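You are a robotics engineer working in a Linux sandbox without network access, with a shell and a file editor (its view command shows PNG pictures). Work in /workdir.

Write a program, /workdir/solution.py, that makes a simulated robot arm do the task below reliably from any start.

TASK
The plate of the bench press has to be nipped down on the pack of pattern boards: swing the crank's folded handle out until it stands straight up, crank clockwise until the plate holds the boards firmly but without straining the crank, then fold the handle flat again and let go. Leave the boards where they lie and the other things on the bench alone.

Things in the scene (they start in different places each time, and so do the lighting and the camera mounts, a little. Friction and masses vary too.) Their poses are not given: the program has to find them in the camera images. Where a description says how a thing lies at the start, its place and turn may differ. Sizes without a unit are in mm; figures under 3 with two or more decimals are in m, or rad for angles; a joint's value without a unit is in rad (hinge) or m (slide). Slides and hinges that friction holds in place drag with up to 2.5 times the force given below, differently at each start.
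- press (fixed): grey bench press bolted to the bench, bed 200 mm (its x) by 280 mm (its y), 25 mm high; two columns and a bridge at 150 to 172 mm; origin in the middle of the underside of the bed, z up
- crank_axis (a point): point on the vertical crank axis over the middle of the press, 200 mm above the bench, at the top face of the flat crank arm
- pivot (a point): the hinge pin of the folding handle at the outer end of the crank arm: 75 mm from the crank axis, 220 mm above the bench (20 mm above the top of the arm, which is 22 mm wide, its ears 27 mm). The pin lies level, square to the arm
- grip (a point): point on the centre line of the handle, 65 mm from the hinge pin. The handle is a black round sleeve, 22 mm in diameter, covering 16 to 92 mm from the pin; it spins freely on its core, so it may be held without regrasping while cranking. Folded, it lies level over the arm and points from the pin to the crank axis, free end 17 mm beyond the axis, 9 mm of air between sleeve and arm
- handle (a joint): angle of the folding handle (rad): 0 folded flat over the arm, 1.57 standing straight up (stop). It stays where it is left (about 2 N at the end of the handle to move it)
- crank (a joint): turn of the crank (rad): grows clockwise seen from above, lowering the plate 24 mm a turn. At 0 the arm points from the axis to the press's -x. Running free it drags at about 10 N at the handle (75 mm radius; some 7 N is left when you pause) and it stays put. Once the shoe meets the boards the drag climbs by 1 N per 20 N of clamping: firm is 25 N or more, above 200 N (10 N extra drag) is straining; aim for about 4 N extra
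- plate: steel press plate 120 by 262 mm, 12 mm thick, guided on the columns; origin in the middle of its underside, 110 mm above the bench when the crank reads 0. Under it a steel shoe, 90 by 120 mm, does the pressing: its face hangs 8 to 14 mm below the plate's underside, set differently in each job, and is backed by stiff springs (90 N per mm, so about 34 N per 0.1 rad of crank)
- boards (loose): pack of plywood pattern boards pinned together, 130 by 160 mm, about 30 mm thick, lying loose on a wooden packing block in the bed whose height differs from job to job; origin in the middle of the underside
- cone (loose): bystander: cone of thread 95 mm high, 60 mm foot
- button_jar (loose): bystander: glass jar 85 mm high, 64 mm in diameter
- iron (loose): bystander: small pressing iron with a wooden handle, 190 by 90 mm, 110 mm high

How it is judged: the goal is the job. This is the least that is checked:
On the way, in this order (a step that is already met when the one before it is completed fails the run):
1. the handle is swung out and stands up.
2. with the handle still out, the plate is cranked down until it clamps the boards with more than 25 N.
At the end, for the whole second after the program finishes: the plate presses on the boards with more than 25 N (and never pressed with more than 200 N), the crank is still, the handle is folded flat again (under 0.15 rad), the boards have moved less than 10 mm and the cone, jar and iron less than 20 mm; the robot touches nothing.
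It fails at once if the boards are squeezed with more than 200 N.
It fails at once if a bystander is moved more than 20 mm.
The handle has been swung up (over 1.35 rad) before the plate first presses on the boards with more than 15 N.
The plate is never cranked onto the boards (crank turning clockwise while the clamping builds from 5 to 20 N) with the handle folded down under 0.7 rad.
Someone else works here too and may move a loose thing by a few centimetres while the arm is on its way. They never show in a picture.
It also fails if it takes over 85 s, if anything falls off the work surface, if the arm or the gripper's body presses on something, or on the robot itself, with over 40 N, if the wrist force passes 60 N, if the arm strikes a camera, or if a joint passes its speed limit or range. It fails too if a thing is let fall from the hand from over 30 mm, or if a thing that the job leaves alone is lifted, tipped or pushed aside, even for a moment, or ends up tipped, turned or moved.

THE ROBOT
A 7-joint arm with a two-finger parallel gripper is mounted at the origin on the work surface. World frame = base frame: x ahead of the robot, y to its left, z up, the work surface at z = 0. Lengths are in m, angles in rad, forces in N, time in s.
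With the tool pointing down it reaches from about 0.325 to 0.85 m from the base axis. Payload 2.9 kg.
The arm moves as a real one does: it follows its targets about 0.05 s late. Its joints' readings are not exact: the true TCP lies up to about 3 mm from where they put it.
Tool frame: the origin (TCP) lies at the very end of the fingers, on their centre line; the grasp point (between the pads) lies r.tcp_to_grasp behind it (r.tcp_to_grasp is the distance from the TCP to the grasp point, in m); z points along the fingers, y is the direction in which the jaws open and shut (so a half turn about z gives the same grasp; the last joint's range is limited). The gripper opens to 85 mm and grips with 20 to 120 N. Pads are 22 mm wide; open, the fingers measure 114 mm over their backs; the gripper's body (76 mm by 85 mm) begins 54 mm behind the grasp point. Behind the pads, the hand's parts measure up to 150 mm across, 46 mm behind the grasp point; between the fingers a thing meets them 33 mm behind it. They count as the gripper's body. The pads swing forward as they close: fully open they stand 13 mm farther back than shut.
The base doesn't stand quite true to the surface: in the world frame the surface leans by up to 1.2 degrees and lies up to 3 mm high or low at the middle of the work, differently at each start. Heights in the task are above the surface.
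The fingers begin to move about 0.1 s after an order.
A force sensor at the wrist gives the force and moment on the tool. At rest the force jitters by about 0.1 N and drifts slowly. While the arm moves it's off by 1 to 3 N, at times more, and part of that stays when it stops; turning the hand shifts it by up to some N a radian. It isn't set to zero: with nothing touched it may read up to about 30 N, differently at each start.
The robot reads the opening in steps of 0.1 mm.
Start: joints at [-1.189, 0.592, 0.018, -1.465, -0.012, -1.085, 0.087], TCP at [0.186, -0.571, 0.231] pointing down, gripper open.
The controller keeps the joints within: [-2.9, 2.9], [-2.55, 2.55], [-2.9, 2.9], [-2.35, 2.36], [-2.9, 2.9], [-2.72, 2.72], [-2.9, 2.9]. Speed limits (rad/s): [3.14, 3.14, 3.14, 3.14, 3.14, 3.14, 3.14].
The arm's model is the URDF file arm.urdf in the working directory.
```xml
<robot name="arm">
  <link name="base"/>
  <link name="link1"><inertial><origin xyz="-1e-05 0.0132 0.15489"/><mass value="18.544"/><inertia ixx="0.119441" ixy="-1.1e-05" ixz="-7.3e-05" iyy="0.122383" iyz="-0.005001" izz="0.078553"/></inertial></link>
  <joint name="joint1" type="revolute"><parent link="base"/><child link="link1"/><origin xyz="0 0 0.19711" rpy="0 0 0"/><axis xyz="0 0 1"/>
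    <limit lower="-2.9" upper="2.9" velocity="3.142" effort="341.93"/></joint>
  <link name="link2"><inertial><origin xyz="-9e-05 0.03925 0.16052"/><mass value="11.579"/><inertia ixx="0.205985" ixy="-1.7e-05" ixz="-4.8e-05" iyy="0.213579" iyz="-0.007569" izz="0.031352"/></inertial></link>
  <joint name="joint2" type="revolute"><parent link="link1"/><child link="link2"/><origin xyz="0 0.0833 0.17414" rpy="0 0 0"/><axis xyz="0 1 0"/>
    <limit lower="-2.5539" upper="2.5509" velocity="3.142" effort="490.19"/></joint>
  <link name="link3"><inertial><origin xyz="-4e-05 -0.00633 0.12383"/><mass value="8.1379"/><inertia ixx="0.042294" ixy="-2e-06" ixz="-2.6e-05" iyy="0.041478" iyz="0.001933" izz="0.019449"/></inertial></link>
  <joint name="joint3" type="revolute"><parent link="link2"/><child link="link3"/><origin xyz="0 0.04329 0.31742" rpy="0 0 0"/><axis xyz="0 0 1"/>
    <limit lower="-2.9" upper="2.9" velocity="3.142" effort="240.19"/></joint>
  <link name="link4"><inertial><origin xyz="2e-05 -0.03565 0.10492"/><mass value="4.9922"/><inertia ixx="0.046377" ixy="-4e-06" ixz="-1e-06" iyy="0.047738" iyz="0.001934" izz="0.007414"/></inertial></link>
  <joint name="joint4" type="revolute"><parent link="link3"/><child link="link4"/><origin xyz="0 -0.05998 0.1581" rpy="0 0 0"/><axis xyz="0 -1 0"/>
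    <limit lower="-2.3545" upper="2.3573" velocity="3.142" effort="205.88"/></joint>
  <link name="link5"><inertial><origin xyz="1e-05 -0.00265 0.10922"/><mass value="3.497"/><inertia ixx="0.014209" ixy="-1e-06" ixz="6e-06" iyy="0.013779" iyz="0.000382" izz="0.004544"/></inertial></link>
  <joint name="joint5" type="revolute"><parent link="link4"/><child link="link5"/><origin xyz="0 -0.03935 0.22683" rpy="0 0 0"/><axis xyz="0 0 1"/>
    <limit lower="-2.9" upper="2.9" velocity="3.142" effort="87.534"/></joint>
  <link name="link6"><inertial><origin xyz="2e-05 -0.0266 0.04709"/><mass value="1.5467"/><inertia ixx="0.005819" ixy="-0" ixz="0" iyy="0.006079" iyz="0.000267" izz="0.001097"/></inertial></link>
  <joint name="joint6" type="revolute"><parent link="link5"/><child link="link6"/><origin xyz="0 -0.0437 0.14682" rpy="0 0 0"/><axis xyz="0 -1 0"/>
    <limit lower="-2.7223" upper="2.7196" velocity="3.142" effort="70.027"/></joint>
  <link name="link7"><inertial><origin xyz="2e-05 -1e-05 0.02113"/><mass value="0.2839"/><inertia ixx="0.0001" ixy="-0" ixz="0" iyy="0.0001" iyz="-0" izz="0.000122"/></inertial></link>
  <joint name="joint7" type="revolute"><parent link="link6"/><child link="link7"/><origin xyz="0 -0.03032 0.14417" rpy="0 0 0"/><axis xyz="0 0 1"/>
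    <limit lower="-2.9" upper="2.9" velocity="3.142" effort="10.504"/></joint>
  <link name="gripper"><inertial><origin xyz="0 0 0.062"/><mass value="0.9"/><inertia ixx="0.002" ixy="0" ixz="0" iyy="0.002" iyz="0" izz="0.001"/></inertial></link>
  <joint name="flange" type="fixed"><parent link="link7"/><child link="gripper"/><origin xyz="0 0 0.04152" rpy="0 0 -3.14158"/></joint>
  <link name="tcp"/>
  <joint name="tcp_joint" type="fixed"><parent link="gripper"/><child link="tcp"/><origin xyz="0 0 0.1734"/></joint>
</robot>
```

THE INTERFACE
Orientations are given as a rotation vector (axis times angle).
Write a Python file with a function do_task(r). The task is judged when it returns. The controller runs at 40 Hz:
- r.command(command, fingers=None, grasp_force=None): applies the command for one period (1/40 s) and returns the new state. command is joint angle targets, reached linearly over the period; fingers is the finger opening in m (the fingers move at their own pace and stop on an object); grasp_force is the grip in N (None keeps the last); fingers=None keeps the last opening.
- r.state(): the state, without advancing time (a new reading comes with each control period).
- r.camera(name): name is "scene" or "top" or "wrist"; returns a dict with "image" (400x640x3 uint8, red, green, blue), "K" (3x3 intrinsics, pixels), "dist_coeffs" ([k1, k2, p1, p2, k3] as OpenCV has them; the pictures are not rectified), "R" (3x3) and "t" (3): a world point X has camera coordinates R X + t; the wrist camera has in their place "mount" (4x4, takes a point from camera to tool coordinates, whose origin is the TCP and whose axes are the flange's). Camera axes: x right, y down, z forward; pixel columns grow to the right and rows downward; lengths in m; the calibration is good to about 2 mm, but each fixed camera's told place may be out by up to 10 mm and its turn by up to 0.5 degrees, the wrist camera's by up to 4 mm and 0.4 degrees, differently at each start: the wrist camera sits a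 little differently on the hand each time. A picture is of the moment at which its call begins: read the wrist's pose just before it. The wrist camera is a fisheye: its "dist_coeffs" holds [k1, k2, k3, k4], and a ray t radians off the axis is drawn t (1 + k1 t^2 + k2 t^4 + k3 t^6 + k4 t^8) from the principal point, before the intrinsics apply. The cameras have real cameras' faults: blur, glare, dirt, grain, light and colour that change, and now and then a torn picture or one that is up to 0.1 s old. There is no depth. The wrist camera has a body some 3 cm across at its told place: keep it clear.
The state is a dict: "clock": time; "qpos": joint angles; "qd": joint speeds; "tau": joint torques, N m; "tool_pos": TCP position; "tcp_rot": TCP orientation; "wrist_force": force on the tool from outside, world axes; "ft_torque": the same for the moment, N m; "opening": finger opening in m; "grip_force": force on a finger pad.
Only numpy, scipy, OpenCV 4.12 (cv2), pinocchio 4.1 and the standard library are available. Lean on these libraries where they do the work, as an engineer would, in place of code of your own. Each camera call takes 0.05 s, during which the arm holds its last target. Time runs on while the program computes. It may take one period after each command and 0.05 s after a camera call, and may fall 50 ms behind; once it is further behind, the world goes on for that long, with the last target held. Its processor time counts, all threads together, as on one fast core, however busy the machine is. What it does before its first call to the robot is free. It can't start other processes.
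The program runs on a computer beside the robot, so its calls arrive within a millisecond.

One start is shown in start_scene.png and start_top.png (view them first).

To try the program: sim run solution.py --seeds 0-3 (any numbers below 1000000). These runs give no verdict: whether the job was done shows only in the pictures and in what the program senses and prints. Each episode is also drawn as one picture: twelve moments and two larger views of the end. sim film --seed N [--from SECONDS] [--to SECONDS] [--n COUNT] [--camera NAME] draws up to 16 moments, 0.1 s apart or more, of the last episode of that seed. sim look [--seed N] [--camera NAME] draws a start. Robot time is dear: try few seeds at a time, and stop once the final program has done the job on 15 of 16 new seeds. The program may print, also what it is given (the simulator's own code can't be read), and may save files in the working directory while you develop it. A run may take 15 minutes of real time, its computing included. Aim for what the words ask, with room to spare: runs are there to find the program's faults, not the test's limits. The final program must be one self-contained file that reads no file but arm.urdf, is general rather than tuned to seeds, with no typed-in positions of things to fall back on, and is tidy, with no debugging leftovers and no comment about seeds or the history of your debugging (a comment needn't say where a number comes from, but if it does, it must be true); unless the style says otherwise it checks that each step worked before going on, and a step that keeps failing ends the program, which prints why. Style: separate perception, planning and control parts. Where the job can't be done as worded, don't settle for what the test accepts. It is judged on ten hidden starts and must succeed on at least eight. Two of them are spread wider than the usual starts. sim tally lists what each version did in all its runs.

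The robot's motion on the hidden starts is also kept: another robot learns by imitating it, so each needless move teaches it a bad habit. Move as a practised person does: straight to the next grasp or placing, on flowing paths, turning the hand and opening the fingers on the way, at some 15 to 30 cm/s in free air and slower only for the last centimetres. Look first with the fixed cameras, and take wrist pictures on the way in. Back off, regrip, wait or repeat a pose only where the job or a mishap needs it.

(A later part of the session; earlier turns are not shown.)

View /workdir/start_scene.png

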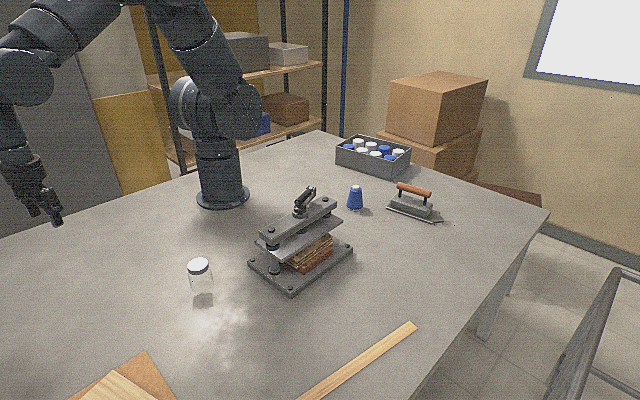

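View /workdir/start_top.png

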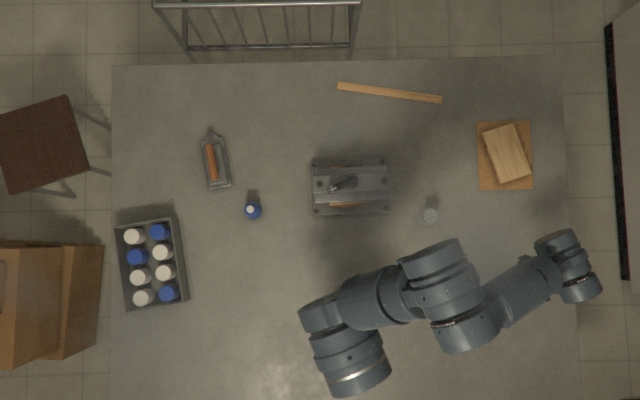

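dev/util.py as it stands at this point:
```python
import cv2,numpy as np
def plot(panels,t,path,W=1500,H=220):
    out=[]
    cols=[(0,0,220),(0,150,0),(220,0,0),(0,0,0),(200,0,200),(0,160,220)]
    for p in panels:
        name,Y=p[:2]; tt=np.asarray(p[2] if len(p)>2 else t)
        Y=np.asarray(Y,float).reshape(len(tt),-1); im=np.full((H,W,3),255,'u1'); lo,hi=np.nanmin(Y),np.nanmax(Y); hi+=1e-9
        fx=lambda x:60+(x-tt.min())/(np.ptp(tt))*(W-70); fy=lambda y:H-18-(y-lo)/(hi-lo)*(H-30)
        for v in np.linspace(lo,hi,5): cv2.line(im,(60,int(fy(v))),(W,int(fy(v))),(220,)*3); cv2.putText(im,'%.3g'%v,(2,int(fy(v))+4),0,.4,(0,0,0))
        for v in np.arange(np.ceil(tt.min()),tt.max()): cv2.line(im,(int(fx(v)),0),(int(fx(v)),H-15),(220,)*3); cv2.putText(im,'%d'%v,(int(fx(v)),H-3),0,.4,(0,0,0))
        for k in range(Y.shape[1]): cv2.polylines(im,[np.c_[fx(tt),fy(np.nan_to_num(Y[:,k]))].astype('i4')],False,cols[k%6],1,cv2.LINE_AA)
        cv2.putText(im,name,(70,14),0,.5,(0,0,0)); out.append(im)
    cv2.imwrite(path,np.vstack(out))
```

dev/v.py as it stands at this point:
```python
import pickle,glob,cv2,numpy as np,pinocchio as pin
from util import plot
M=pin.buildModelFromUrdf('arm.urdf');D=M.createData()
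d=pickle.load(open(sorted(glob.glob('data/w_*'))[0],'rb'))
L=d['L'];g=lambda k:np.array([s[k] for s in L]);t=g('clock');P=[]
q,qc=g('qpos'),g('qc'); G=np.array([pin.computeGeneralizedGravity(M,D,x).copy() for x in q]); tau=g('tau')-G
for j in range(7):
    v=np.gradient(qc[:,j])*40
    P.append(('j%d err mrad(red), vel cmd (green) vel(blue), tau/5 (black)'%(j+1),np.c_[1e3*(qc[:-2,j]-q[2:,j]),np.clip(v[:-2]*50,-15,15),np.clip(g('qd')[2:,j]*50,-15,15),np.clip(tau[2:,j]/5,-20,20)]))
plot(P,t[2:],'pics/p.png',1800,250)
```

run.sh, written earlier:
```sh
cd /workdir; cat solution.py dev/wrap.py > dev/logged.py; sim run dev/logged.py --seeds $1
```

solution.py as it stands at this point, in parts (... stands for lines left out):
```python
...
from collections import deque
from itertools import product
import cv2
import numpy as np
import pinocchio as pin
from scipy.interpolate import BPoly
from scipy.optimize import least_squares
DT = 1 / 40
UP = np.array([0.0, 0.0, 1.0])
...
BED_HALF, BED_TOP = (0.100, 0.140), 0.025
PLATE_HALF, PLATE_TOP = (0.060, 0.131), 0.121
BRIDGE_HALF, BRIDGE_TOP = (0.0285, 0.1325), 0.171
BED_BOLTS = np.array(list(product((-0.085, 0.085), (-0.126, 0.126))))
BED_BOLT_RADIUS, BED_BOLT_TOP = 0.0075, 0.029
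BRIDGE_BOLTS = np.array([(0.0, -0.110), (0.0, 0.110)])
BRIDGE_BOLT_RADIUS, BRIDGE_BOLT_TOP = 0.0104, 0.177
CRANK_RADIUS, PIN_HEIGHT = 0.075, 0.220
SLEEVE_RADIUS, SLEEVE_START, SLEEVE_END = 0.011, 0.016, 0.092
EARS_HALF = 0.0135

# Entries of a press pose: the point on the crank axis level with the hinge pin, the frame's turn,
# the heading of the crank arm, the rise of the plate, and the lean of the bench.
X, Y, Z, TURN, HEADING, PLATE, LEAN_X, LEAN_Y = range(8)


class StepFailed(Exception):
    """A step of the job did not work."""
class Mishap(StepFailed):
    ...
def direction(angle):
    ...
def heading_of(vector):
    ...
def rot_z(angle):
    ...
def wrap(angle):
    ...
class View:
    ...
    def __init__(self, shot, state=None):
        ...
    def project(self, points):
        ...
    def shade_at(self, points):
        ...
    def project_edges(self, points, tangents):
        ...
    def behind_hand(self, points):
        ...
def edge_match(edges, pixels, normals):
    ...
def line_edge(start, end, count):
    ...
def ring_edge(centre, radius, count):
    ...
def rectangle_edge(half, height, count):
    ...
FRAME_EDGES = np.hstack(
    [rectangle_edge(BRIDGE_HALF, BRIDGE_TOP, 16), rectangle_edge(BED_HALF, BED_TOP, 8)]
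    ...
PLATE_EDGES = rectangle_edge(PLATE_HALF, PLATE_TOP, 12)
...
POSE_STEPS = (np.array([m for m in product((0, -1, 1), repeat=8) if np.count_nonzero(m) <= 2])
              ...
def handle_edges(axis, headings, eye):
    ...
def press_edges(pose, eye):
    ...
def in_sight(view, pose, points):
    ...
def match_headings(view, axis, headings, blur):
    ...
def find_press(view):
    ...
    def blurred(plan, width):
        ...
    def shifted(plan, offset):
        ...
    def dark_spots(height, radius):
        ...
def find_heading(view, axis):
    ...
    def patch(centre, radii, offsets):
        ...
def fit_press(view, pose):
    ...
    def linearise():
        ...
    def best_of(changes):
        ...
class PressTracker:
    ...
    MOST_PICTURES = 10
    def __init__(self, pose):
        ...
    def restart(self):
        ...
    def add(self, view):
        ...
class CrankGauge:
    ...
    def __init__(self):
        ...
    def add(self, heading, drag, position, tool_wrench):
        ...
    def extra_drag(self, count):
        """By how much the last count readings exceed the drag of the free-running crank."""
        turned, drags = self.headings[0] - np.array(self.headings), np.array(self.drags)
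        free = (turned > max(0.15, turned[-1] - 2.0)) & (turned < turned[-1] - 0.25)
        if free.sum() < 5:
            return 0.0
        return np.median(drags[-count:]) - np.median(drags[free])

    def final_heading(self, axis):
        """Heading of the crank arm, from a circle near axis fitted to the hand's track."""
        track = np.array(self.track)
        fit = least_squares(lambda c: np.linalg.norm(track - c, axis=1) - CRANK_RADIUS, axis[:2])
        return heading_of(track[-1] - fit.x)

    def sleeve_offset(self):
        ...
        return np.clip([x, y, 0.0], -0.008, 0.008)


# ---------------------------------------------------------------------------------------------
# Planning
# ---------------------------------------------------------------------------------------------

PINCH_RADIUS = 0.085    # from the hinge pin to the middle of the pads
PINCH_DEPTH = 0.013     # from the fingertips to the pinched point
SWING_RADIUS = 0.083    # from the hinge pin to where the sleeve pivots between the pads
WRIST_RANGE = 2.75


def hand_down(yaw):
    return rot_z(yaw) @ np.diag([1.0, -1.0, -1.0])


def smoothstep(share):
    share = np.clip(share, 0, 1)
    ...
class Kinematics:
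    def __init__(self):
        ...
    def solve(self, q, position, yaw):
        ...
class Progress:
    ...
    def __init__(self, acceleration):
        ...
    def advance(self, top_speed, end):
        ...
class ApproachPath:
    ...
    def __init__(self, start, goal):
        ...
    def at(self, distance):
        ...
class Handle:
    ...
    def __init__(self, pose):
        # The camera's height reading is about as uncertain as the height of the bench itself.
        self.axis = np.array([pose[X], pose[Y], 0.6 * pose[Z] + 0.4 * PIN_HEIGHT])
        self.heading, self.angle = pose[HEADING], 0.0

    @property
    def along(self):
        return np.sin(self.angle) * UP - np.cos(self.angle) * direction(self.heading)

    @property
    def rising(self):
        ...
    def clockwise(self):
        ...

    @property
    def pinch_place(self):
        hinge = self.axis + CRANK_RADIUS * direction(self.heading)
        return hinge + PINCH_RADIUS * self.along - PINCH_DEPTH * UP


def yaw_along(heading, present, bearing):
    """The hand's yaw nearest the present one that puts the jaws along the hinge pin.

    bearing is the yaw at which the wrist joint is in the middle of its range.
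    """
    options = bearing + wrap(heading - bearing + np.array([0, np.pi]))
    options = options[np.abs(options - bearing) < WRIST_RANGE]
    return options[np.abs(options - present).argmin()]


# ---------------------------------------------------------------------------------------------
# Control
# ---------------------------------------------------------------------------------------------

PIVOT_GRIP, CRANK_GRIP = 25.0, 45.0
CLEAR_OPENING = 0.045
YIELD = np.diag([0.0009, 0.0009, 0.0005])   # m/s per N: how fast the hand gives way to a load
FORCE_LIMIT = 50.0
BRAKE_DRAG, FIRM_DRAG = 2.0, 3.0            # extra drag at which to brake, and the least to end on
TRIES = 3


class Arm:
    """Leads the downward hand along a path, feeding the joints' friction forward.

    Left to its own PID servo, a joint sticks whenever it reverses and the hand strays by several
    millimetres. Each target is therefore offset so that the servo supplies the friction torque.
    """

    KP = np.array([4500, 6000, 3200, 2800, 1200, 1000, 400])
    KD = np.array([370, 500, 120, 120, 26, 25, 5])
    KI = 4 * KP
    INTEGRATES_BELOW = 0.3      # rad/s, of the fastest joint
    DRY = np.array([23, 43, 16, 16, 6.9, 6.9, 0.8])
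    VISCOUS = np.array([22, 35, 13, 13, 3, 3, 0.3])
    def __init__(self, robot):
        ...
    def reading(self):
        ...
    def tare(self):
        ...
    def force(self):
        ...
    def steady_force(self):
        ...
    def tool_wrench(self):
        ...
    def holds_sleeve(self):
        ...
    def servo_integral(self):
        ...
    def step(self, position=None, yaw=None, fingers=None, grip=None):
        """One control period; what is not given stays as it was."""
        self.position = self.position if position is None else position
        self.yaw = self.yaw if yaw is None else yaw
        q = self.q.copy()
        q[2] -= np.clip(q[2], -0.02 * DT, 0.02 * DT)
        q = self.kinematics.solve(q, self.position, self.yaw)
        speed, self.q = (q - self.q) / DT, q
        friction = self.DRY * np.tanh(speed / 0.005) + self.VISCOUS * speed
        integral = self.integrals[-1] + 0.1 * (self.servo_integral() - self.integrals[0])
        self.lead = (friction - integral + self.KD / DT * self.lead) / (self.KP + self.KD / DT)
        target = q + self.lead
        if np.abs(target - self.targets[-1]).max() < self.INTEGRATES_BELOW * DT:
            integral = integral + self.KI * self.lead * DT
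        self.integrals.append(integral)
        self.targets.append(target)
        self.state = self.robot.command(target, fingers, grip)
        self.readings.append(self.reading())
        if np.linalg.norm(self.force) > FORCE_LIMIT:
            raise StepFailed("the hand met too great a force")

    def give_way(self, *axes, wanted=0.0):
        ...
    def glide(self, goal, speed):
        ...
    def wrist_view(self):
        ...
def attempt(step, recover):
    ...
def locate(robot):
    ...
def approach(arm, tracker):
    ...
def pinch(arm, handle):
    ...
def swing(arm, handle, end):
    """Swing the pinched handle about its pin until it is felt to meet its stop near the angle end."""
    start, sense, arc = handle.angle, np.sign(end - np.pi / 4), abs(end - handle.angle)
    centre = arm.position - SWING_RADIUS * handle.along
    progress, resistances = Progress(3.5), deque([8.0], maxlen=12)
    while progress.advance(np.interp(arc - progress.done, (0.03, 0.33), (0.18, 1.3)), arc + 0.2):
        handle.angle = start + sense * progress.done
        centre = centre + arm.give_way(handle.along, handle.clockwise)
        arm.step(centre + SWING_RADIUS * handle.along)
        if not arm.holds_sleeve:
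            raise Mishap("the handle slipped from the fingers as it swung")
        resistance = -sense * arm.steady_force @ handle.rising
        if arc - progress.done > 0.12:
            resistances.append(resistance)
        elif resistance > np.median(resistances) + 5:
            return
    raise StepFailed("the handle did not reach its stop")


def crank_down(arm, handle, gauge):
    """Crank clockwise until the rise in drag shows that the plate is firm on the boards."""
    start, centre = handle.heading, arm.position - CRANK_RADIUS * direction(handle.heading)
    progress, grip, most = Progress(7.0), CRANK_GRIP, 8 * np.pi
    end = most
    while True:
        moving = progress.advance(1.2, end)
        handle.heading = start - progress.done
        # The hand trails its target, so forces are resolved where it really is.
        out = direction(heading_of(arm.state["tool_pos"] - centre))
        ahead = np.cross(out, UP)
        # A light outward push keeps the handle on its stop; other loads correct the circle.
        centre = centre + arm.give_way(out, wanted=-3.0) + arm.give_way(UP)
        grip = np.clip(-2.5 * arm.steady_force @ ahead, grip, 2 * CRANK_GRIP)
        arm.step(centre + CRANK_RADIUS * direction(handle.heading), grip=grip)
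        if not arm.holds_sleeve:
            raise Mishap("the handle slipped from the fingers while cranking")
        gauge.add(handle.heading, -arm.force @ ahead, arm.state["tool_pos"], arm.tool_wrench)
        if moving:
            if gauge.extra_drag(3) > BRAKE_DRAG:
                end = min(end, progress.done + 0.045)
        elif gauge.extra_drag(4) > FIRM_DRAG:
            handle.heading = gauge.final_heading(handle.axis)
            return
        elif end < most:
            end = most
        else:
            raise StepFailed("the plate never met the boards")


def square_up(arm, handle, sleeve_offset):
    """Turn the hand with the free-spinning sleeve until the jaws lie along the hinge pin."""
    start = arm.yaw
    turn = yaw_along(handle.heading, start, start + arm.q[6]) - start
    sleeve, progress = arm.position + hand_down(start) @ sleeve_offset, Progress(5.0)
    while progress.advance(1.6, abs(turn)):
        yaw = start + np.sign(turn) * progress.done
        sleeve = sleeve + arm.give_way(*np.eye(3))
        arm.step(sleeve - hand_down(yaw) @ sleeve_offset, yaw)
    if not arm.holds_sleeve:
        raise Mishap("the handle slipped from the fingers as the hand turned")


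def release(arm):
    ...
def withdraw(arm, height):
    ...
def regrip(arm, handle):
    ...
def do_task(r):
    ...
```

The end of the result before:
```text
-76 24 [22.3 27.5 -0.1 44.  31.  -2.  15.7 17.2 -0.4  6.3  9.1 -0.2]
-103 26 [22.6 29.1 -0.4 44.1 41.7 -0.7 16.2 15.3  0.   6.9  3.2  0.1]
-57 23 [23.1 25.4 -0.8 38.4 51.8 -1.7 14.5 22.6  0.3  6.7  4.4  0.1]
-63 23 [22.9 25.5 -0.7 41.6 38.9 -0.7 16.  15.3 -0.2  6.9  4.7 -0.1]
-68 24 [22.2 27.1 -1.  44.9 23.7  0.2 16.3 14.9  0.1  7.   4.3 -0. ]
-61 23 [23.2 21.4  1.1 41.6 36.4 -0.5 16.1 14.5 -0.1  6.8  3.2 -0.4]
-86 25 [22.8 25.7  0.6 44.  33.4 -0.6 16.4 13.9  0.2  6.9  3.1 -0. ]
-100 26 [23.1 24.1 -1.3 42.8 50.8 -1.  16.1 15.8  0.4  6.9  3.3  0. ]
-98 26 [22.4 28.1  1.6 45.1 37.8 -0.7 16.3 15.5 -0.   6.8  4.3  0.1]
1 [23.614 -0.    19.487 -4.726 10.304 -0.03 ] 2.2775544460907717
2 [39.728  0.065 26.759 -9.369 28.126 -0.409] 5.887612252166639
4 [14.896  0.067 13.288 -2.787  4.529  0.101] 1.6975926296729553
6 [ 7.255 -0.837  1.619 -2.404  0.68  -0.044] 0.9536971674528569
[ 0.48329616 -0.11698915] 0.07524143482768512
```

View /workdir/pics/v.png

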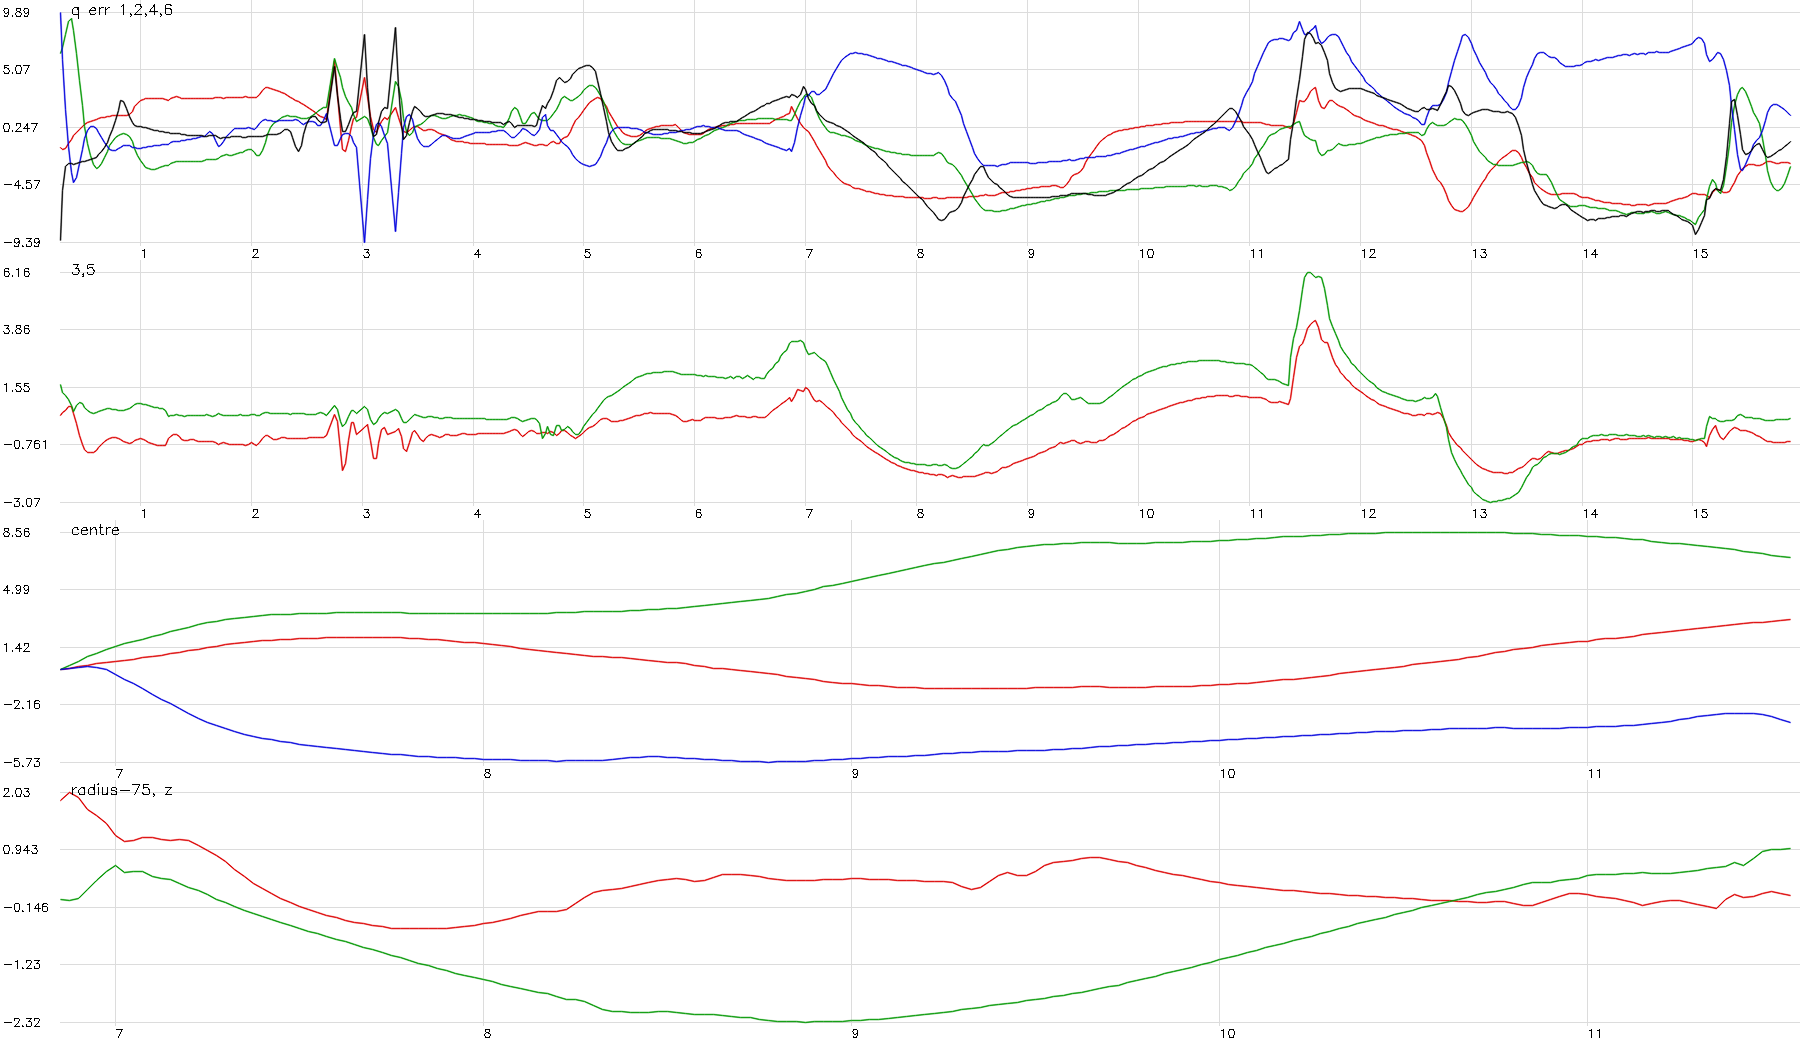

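```bash
cd /workdir; cat > dev/v.py <<'E'
import pickle,glob,numpy as np,pinocchio as pin
from util import plot
M=pin.buildModelFromUrdf('arm.urdf');D=M.createData()
L=pickle.load(open('data/r_218727456.pkl','rb'))['L'];g=lambda k:np.array([s[k] for s in L]);t=g('clock')
q,qd,qc,qr=g('qpos'),g('qd'),g('qc'),g('qr');G=np.array([pin.computeGeneralizedGravity(M,D,x).copy() for x in q]);tau=g('tau')-G
KP = np.array([4500, 6000, 3200, 2800, 1200, 1000, 400]);KD = np.array([370, 500, 120, 120, 26, 25, 5])
a,b=np.roll(qc,2,0),np.roll(qc,1,0);P=KP*(.8*a+.2*b-q);I=tau-P-KD*((b-a)*40-qd)
plot([('j%d tau(r) I(g) P(b) Kp*lead(k)'%(j+1),np.c_[tau[:,j],I[:,j],P[:,j],(KP*(qc-qr))[:,j]][160:]) for j in (0,1,3,5)],t[160:],'pics/v.png',1800,330)
E
python3 dev/v.py
```

View /workdir/pics/v.png

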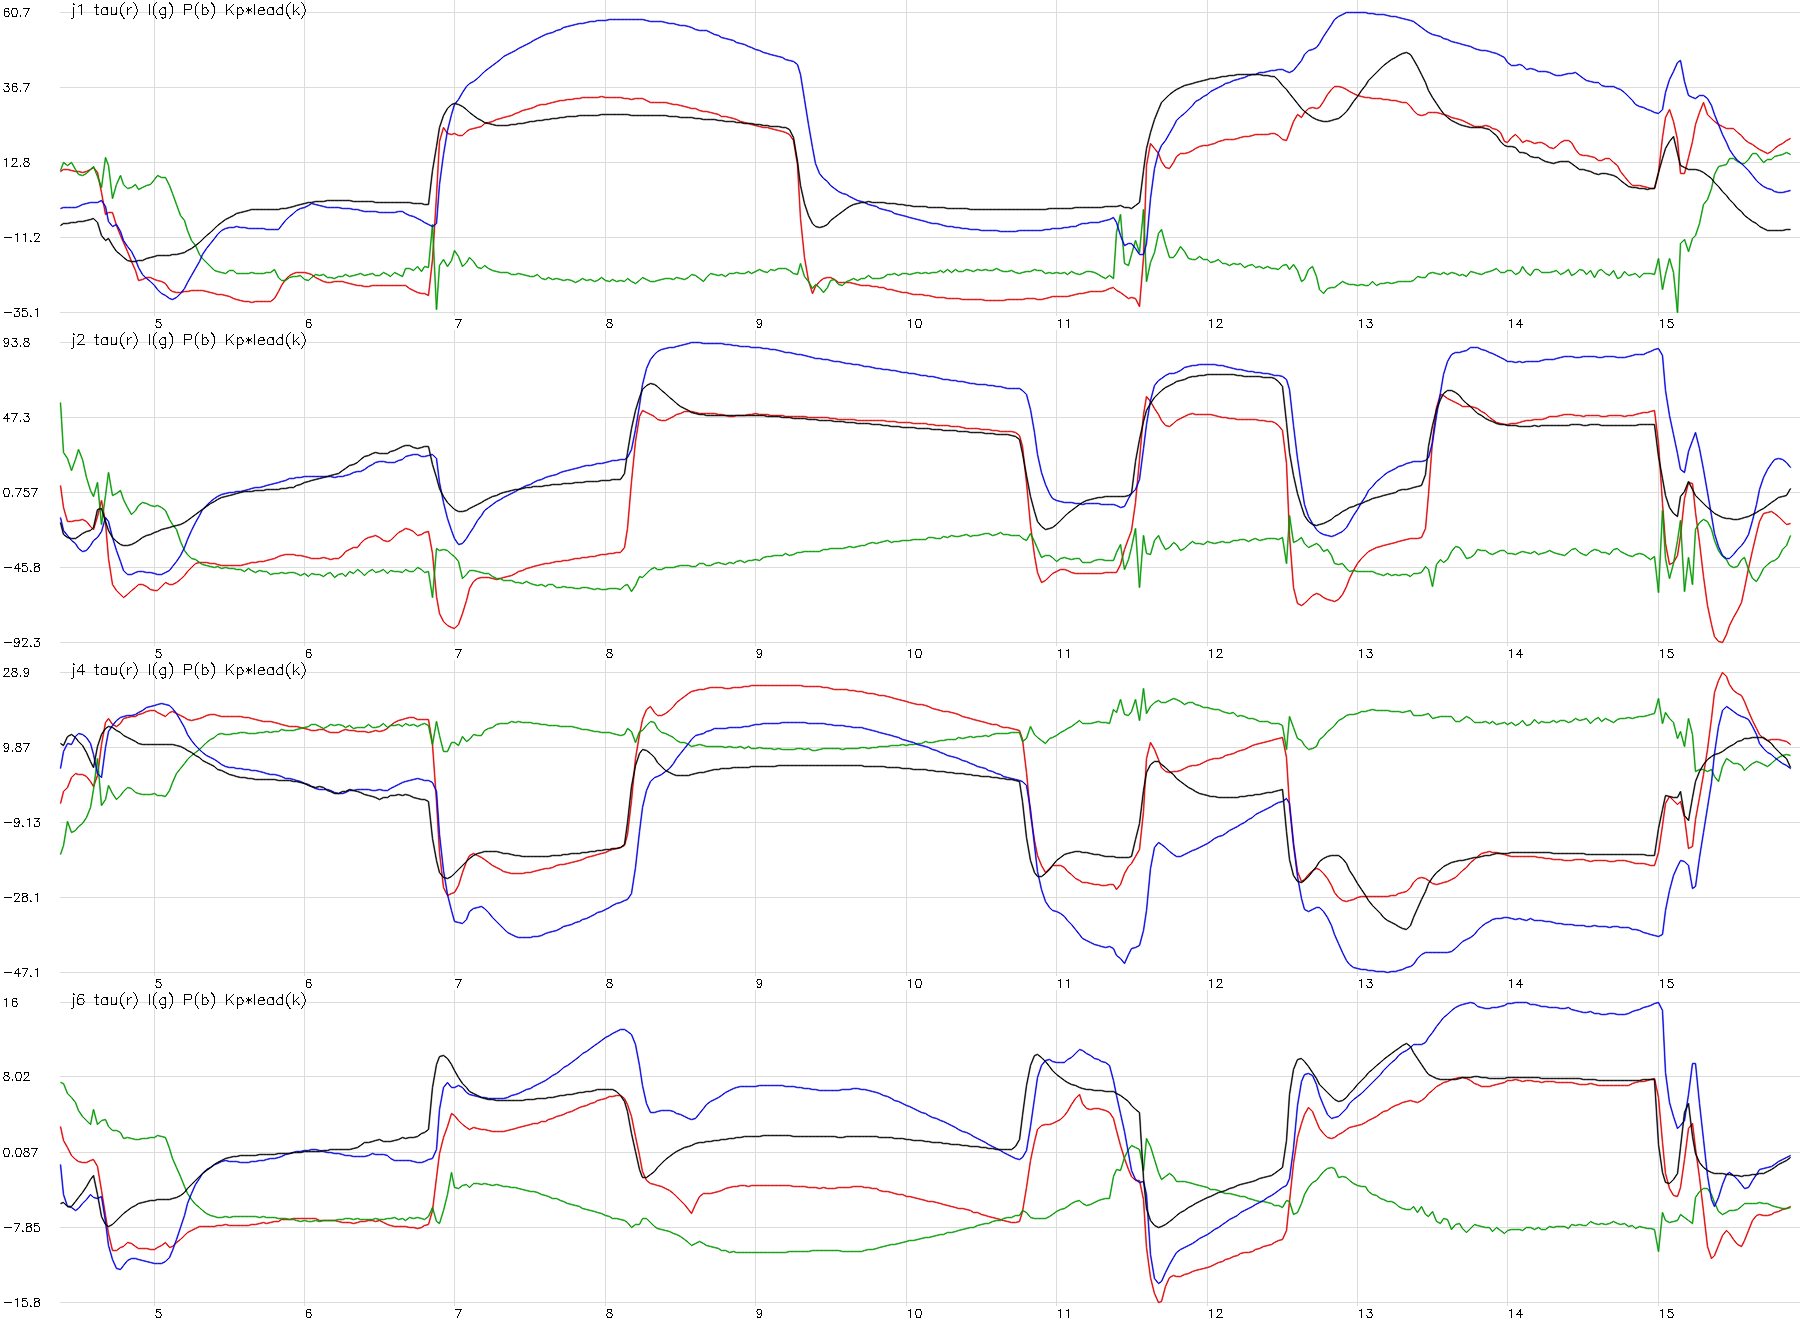

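```bash
cd /workdir; cp solution.py dev/v3.py; python3 - <<'E'
s=open('solution.py').read()
def rep(a,b):
    global s
    assert a in s,a
    s=s.replace(a,b)
rep("    INTEGRATES_BELOW = 0.3      # rad/s, of the fastest joint\n","    STILL_SPEED, STILL_FORCE = 0.3, 8.0     # above either, the servo's integrators stand still\n")
rep("""        if np.abs(target - self.targets[-1]).max() < self.INTEGRATES_BELOW * DT:""","""        if (np.abs(target - self.targets[-1]).max() < self.STILL_SPEED * DT
                and np.linalg.norm(self.force) < self.STILL_FORCE):""")
rep("PINCH_DEPTH = 0.013","PINCH_DEPTH = 0.011")
rep("SWING_RADIUS = 0.083    # from the hinge pin to where the sleeve pivots between the pads\n","")
rep("SWING_RADIUS","PINCH_RADIUS")
rep("0.6 * pose[Z] + 0.4 * PIN_HEIGHT","(pose[Z] + PIN_HEIGHT) / 2")
rep("EARS_HALF = 0.0135\n","EARS_HALF = 0.0135\nPLATE_AT_ZERO, LEAD = 0.110, 0.024      # the plate's underside at crank zero; its travel per turn\n")
rep("""        self.heading, self.angle = pose[HEADING], 0.0
""","""        self.heading, self.angle = pose[HEADING], 0.0
        self.zero_heading = self.heading + wrap(pose[TURN] + np.pi - self.heading)

    @property
    def plate_height(self):
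        return PLATE_AT_ZERO - LEAD * (self.zero_heading - self.heading) / (2 * np.pi)
""")
rep("WRIST_RANGE = 2.75\n","WRIST_RANGE = 2.75\nCRANK_SPEEDS = (0.45, 1.5)\n")
rep("def yaw_along(",'''def crank_speed(plate_height):
    """Brisk at first, gentle where the shoe usually lands, since it may land hard."""
    return np.interp(plate_height, (0.0946, 0.0968), CRANK_SPEEDS)


def yaw_along(''')
rep("""    def final_heading""","""    def sudden_rise(self):
        \"\"\"By how much the last reading exceeds those of a moment ago.\"\"\"
        return self.drags[-1] - np.median(self.drags[-8:-3]) if len(self.drags) > 20 else 0.0

    def final_heading""")
rep("BRAKE_DRAG, FIRM_DRAG = 2.0, 3.0            # extra drag at which to brake, and the least to end on\n",
"""VISCOUS_DRAG = 0.7                          # N per rad/s of the crank
BRAKE_DRAG = (3.3, 2.0)                     # extra drag at which to brake, for each of CRANK_SPEEDS
BRAKE_RISE = (2.2, 4.0)                     # the same for a sudden rise
FIRM_DRAG = 2.6                             # the least extra drag to end on
""")
rep("0.0009, 0.0005]","0.0009, 0.0006]")
rep("(0.03, 0.33), (0.18, 1.3)), arc + 0.2)","(0.01, 0.3), (0.22, 1.4)), arc + 0.25)")
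rep("""np.median(resistances) + 5:
""","""np.median(resistances) + 5:
            handle.angle = end
""")
a=s.index("def crank_down"); b=s.index("def square_up")
s=s[:a]+'''def crank_down(arm, handle, gauge):
    """Crank clockwise until the rise in drag shows that the plate is firm on the boards."""
    start, centre = handle.heading, arm.position - CRANK_RADIUS * direction(handle.heading)
    progress, grip, end, periods_stopped = Progress(6.0), CRANK_GRIP, np.inf, 0
    while handle.plate_height > BED_TOP:
        moving = progress.advance(crank_speed(handle.plate_height), end)
        periods_stopped = 0 if moving else periods_stopped + 1
        handle.heading = start - progress.done
        # The hand trails its target, so forces are resolved where it really is.
        out = direction(heading_of(arm.state["tool_pos"] - centre))
        ahead = np.cross(out, UP)
        # A light outward push keeps the handle on its stop; other loads correct the circle.
        centre = centre + arm.give_way(out, wanted=-3.0) + arm.give_way(UP)
        grip = np.clip(-2.5 * arm.steady_force @ ahead, grip, 2 * CRANK_GRIP)
        arm.step(centre + CRANK_RADIUS * direction(handle.heading), grip=grip)
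        if not arm.holds_sleeve:
            raise Mishap("the handle slipped from the fingers while cranking")
        drag = -arm.force @ ahead - VISCOUS_DRAG * progress.speed
        gauge.add(handle.heading, drag, arm.state["tool_pos"], arm.tool_wrench)
        if periods_stopped >= 3:
            if gauge.extra_drag(4) > FIRM_DRAG:
                handle.heading = gauge.final_heading(handle.axis)
                return
            end = np.inf
        elif (gauge.extra_drag(3) > np.interp(progress.speed, CRANK_SPEEDS, BRAKE_DRAG)
              or gauge.sudden_rise() > np.interp(progress.speed, CRANK_SPEEDS, BRAKE_RISE)):
            end = min(end, progress.done + 0.02 * progress.speed ** 2)
    raise StepFailed("the plate never met the boards")


'''+s[b:]
rep("""        \"\"\"By how much the last reading exceeds those of a moment ago.\"\"\"
        return self.drags[-1] - np.median(self.drags[-8:-3]) if len(self.drags) > 20 else 0.0""","""        \"\"\"How much of the last reading's extra drag has come within a moment.\"\"\"
        return min(self.extra_drag(1), self.drags[-1] - np.median(self.drags[-9:]))""")
open('solution.py','w').write(s)
E
cat >> dev/wrap.py <<'E'
_cd=crank_down
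def crank_down(a,h,g):
    f=g.final_heading
    def fh(x): print('plate at end %.1f'%(h.plate_height*1e3)); return f(x)
    g.final_heading=fh
    try: _cd(a,h,g)
    finally: g.final_heading=f
E
sh dev/run.sh 44-47; python3 dev/pm.py 4
```

View /workdir/pics/p.png

```text
seed 44: ran (16.44 s, 0.09 s of it while the program computed)
  peaks (forces smoothed over 0.04 s; joint_speed as a share of its limit): {'wrist_N': 17.42, 'joint_speed': 0.51}
  printed:
    fit [ 0.4828 -0.116   0.2214  0.6562  4.3426] 0.63 0.75
    fit [ 0.4822 -0.1158  0.2212  0.6632  4.3531] 0.61 0.71
    fit [ 0.4821 -0.1159  0.2223  0.6647  4.3514] 0.63 0.72
    stop 1.571
    plate at end 91.8
    offset [-0.4451 -0.0269  0.    ]
    stop 0.0
    Done: plate nipped down to 7.6 N of extra drag, handle folded.
    /workdir/data/r_219096489.pkl
seed 45: ran (16.52 s, 0.12 s of it while the program computed)
  peaks (forces smoothed over 0.04 s; joint_speed as a share of its limit): {'wrist_N': 17.31, 'joint_speed': 0.51}
  printed:
    fit [0.4906 0.0568 0.2166 0.544  3.8956] 0.5 0.64
    fit [0.4874 0.0584 0.208  0.552  3.8956] 0.47 0.65
    fit [0.4892 0.056  0.2173 0.547  3.9131] 0.49 0.62
    stop 1.571
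    plate at end 92.4
    offset [1.504 1.115 0.   ]
    stop 0.0
    Done: plate nipped down to 2.7 N of extra drag, handle folded.
    /workdir/data/r_219098087.pkl
seed 46: ran (17.12 s)
  peaks (forces smoothed over 0.04 s; joint_speed as a share of its limit): {'wrist_N': 14.99, 'joint_speed': 0.51}
  printed:
    fit [ 0.6914 -0.055   0.2194  0.5655  3.7703] 0.57 0.73
    fit [ 0.691  -0.055   0.2196  0.5695  3.7773] 0.55 0.7
    fit [ 0.6922 -0.0538  0.2233  0.5635  3.7773] 0.58 0.65
    stop 1.571
    plate at end 91.8
    offset [-4.7522  0.6588  0.    ]
    stop 0.0
    Done: plate nipped down to 3.5 N of extra drag, handle folded.
    /workdir/data/r_219098244.pkl
seed 47: ran (14.87 s)
  peaks (forces smoothed over 0.04 s; joint_speed as a share of its limit): {'wrist_N': 17.82, 'joint_speed': 0.27}
  printed:
    fit [ 0.5344  0.046   0.2078 -0.0583  1.7978] 0.66 0.59
    fit [ 0.5324  0.04    0.2116 -0.0683  1.8153] 0.64 0.6
    fit [ 0.5314  0.0394  0.2119 -0.0608  1.8171] 0.67 0.65
    stop 1.571
    plate at end 92.2
    offset [ 0.6062 -0.2859  0.    ]
    stop 0.0
    Done: plate nipped down to 6.7 N of extra drag, handle folded.
    /workdir/data/r_219097116.pkl
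seed 44 drawn, picture: /workdir/pics/film_19_44.png
seed 45 drawn, picture: /workdir/pics/film_19_45.png
seed 46 drawn, picture: /workdir/pics/film_19_46.png
seed 47 drawn, picture: /workdir/pics/film_19_47.png
4 run
219096489 drag 9.4 ripple +1.3 onset 5.21 slope 338 clamp 8 N | z pinch 209.7 crank 293.1 fold 205.9 | r pinch 10.0 fold 10.9 | peak 18 [ 483.5 -117. ]
219097116 drag 9.9 ripple +1.2 onset 3.32 slope 418 clamp 5 N | z pinch 204.3 crank 286.9 fold 199.6 | r pinch 10.0 fold 10.4 | peak 19 [532.3  41.1]
219098087 drag 9.8 ripple +0.8 onset 4.54 slope 20 clamp 68 N | z pinch 207.0 crank 290.3 fold 204.7 | r pinch 9.1 fold 9.5 | peak 18 [490.4  56.2]
219098244 drag 9.7 ripple +1.3 onset 4.53 slope 19 clamp 74 N | z pinch 208.7 crank 292.5 fold 203.5 | r pinch 10.2 fold 15.5 | peak 16 [691.1 -55.6]
```

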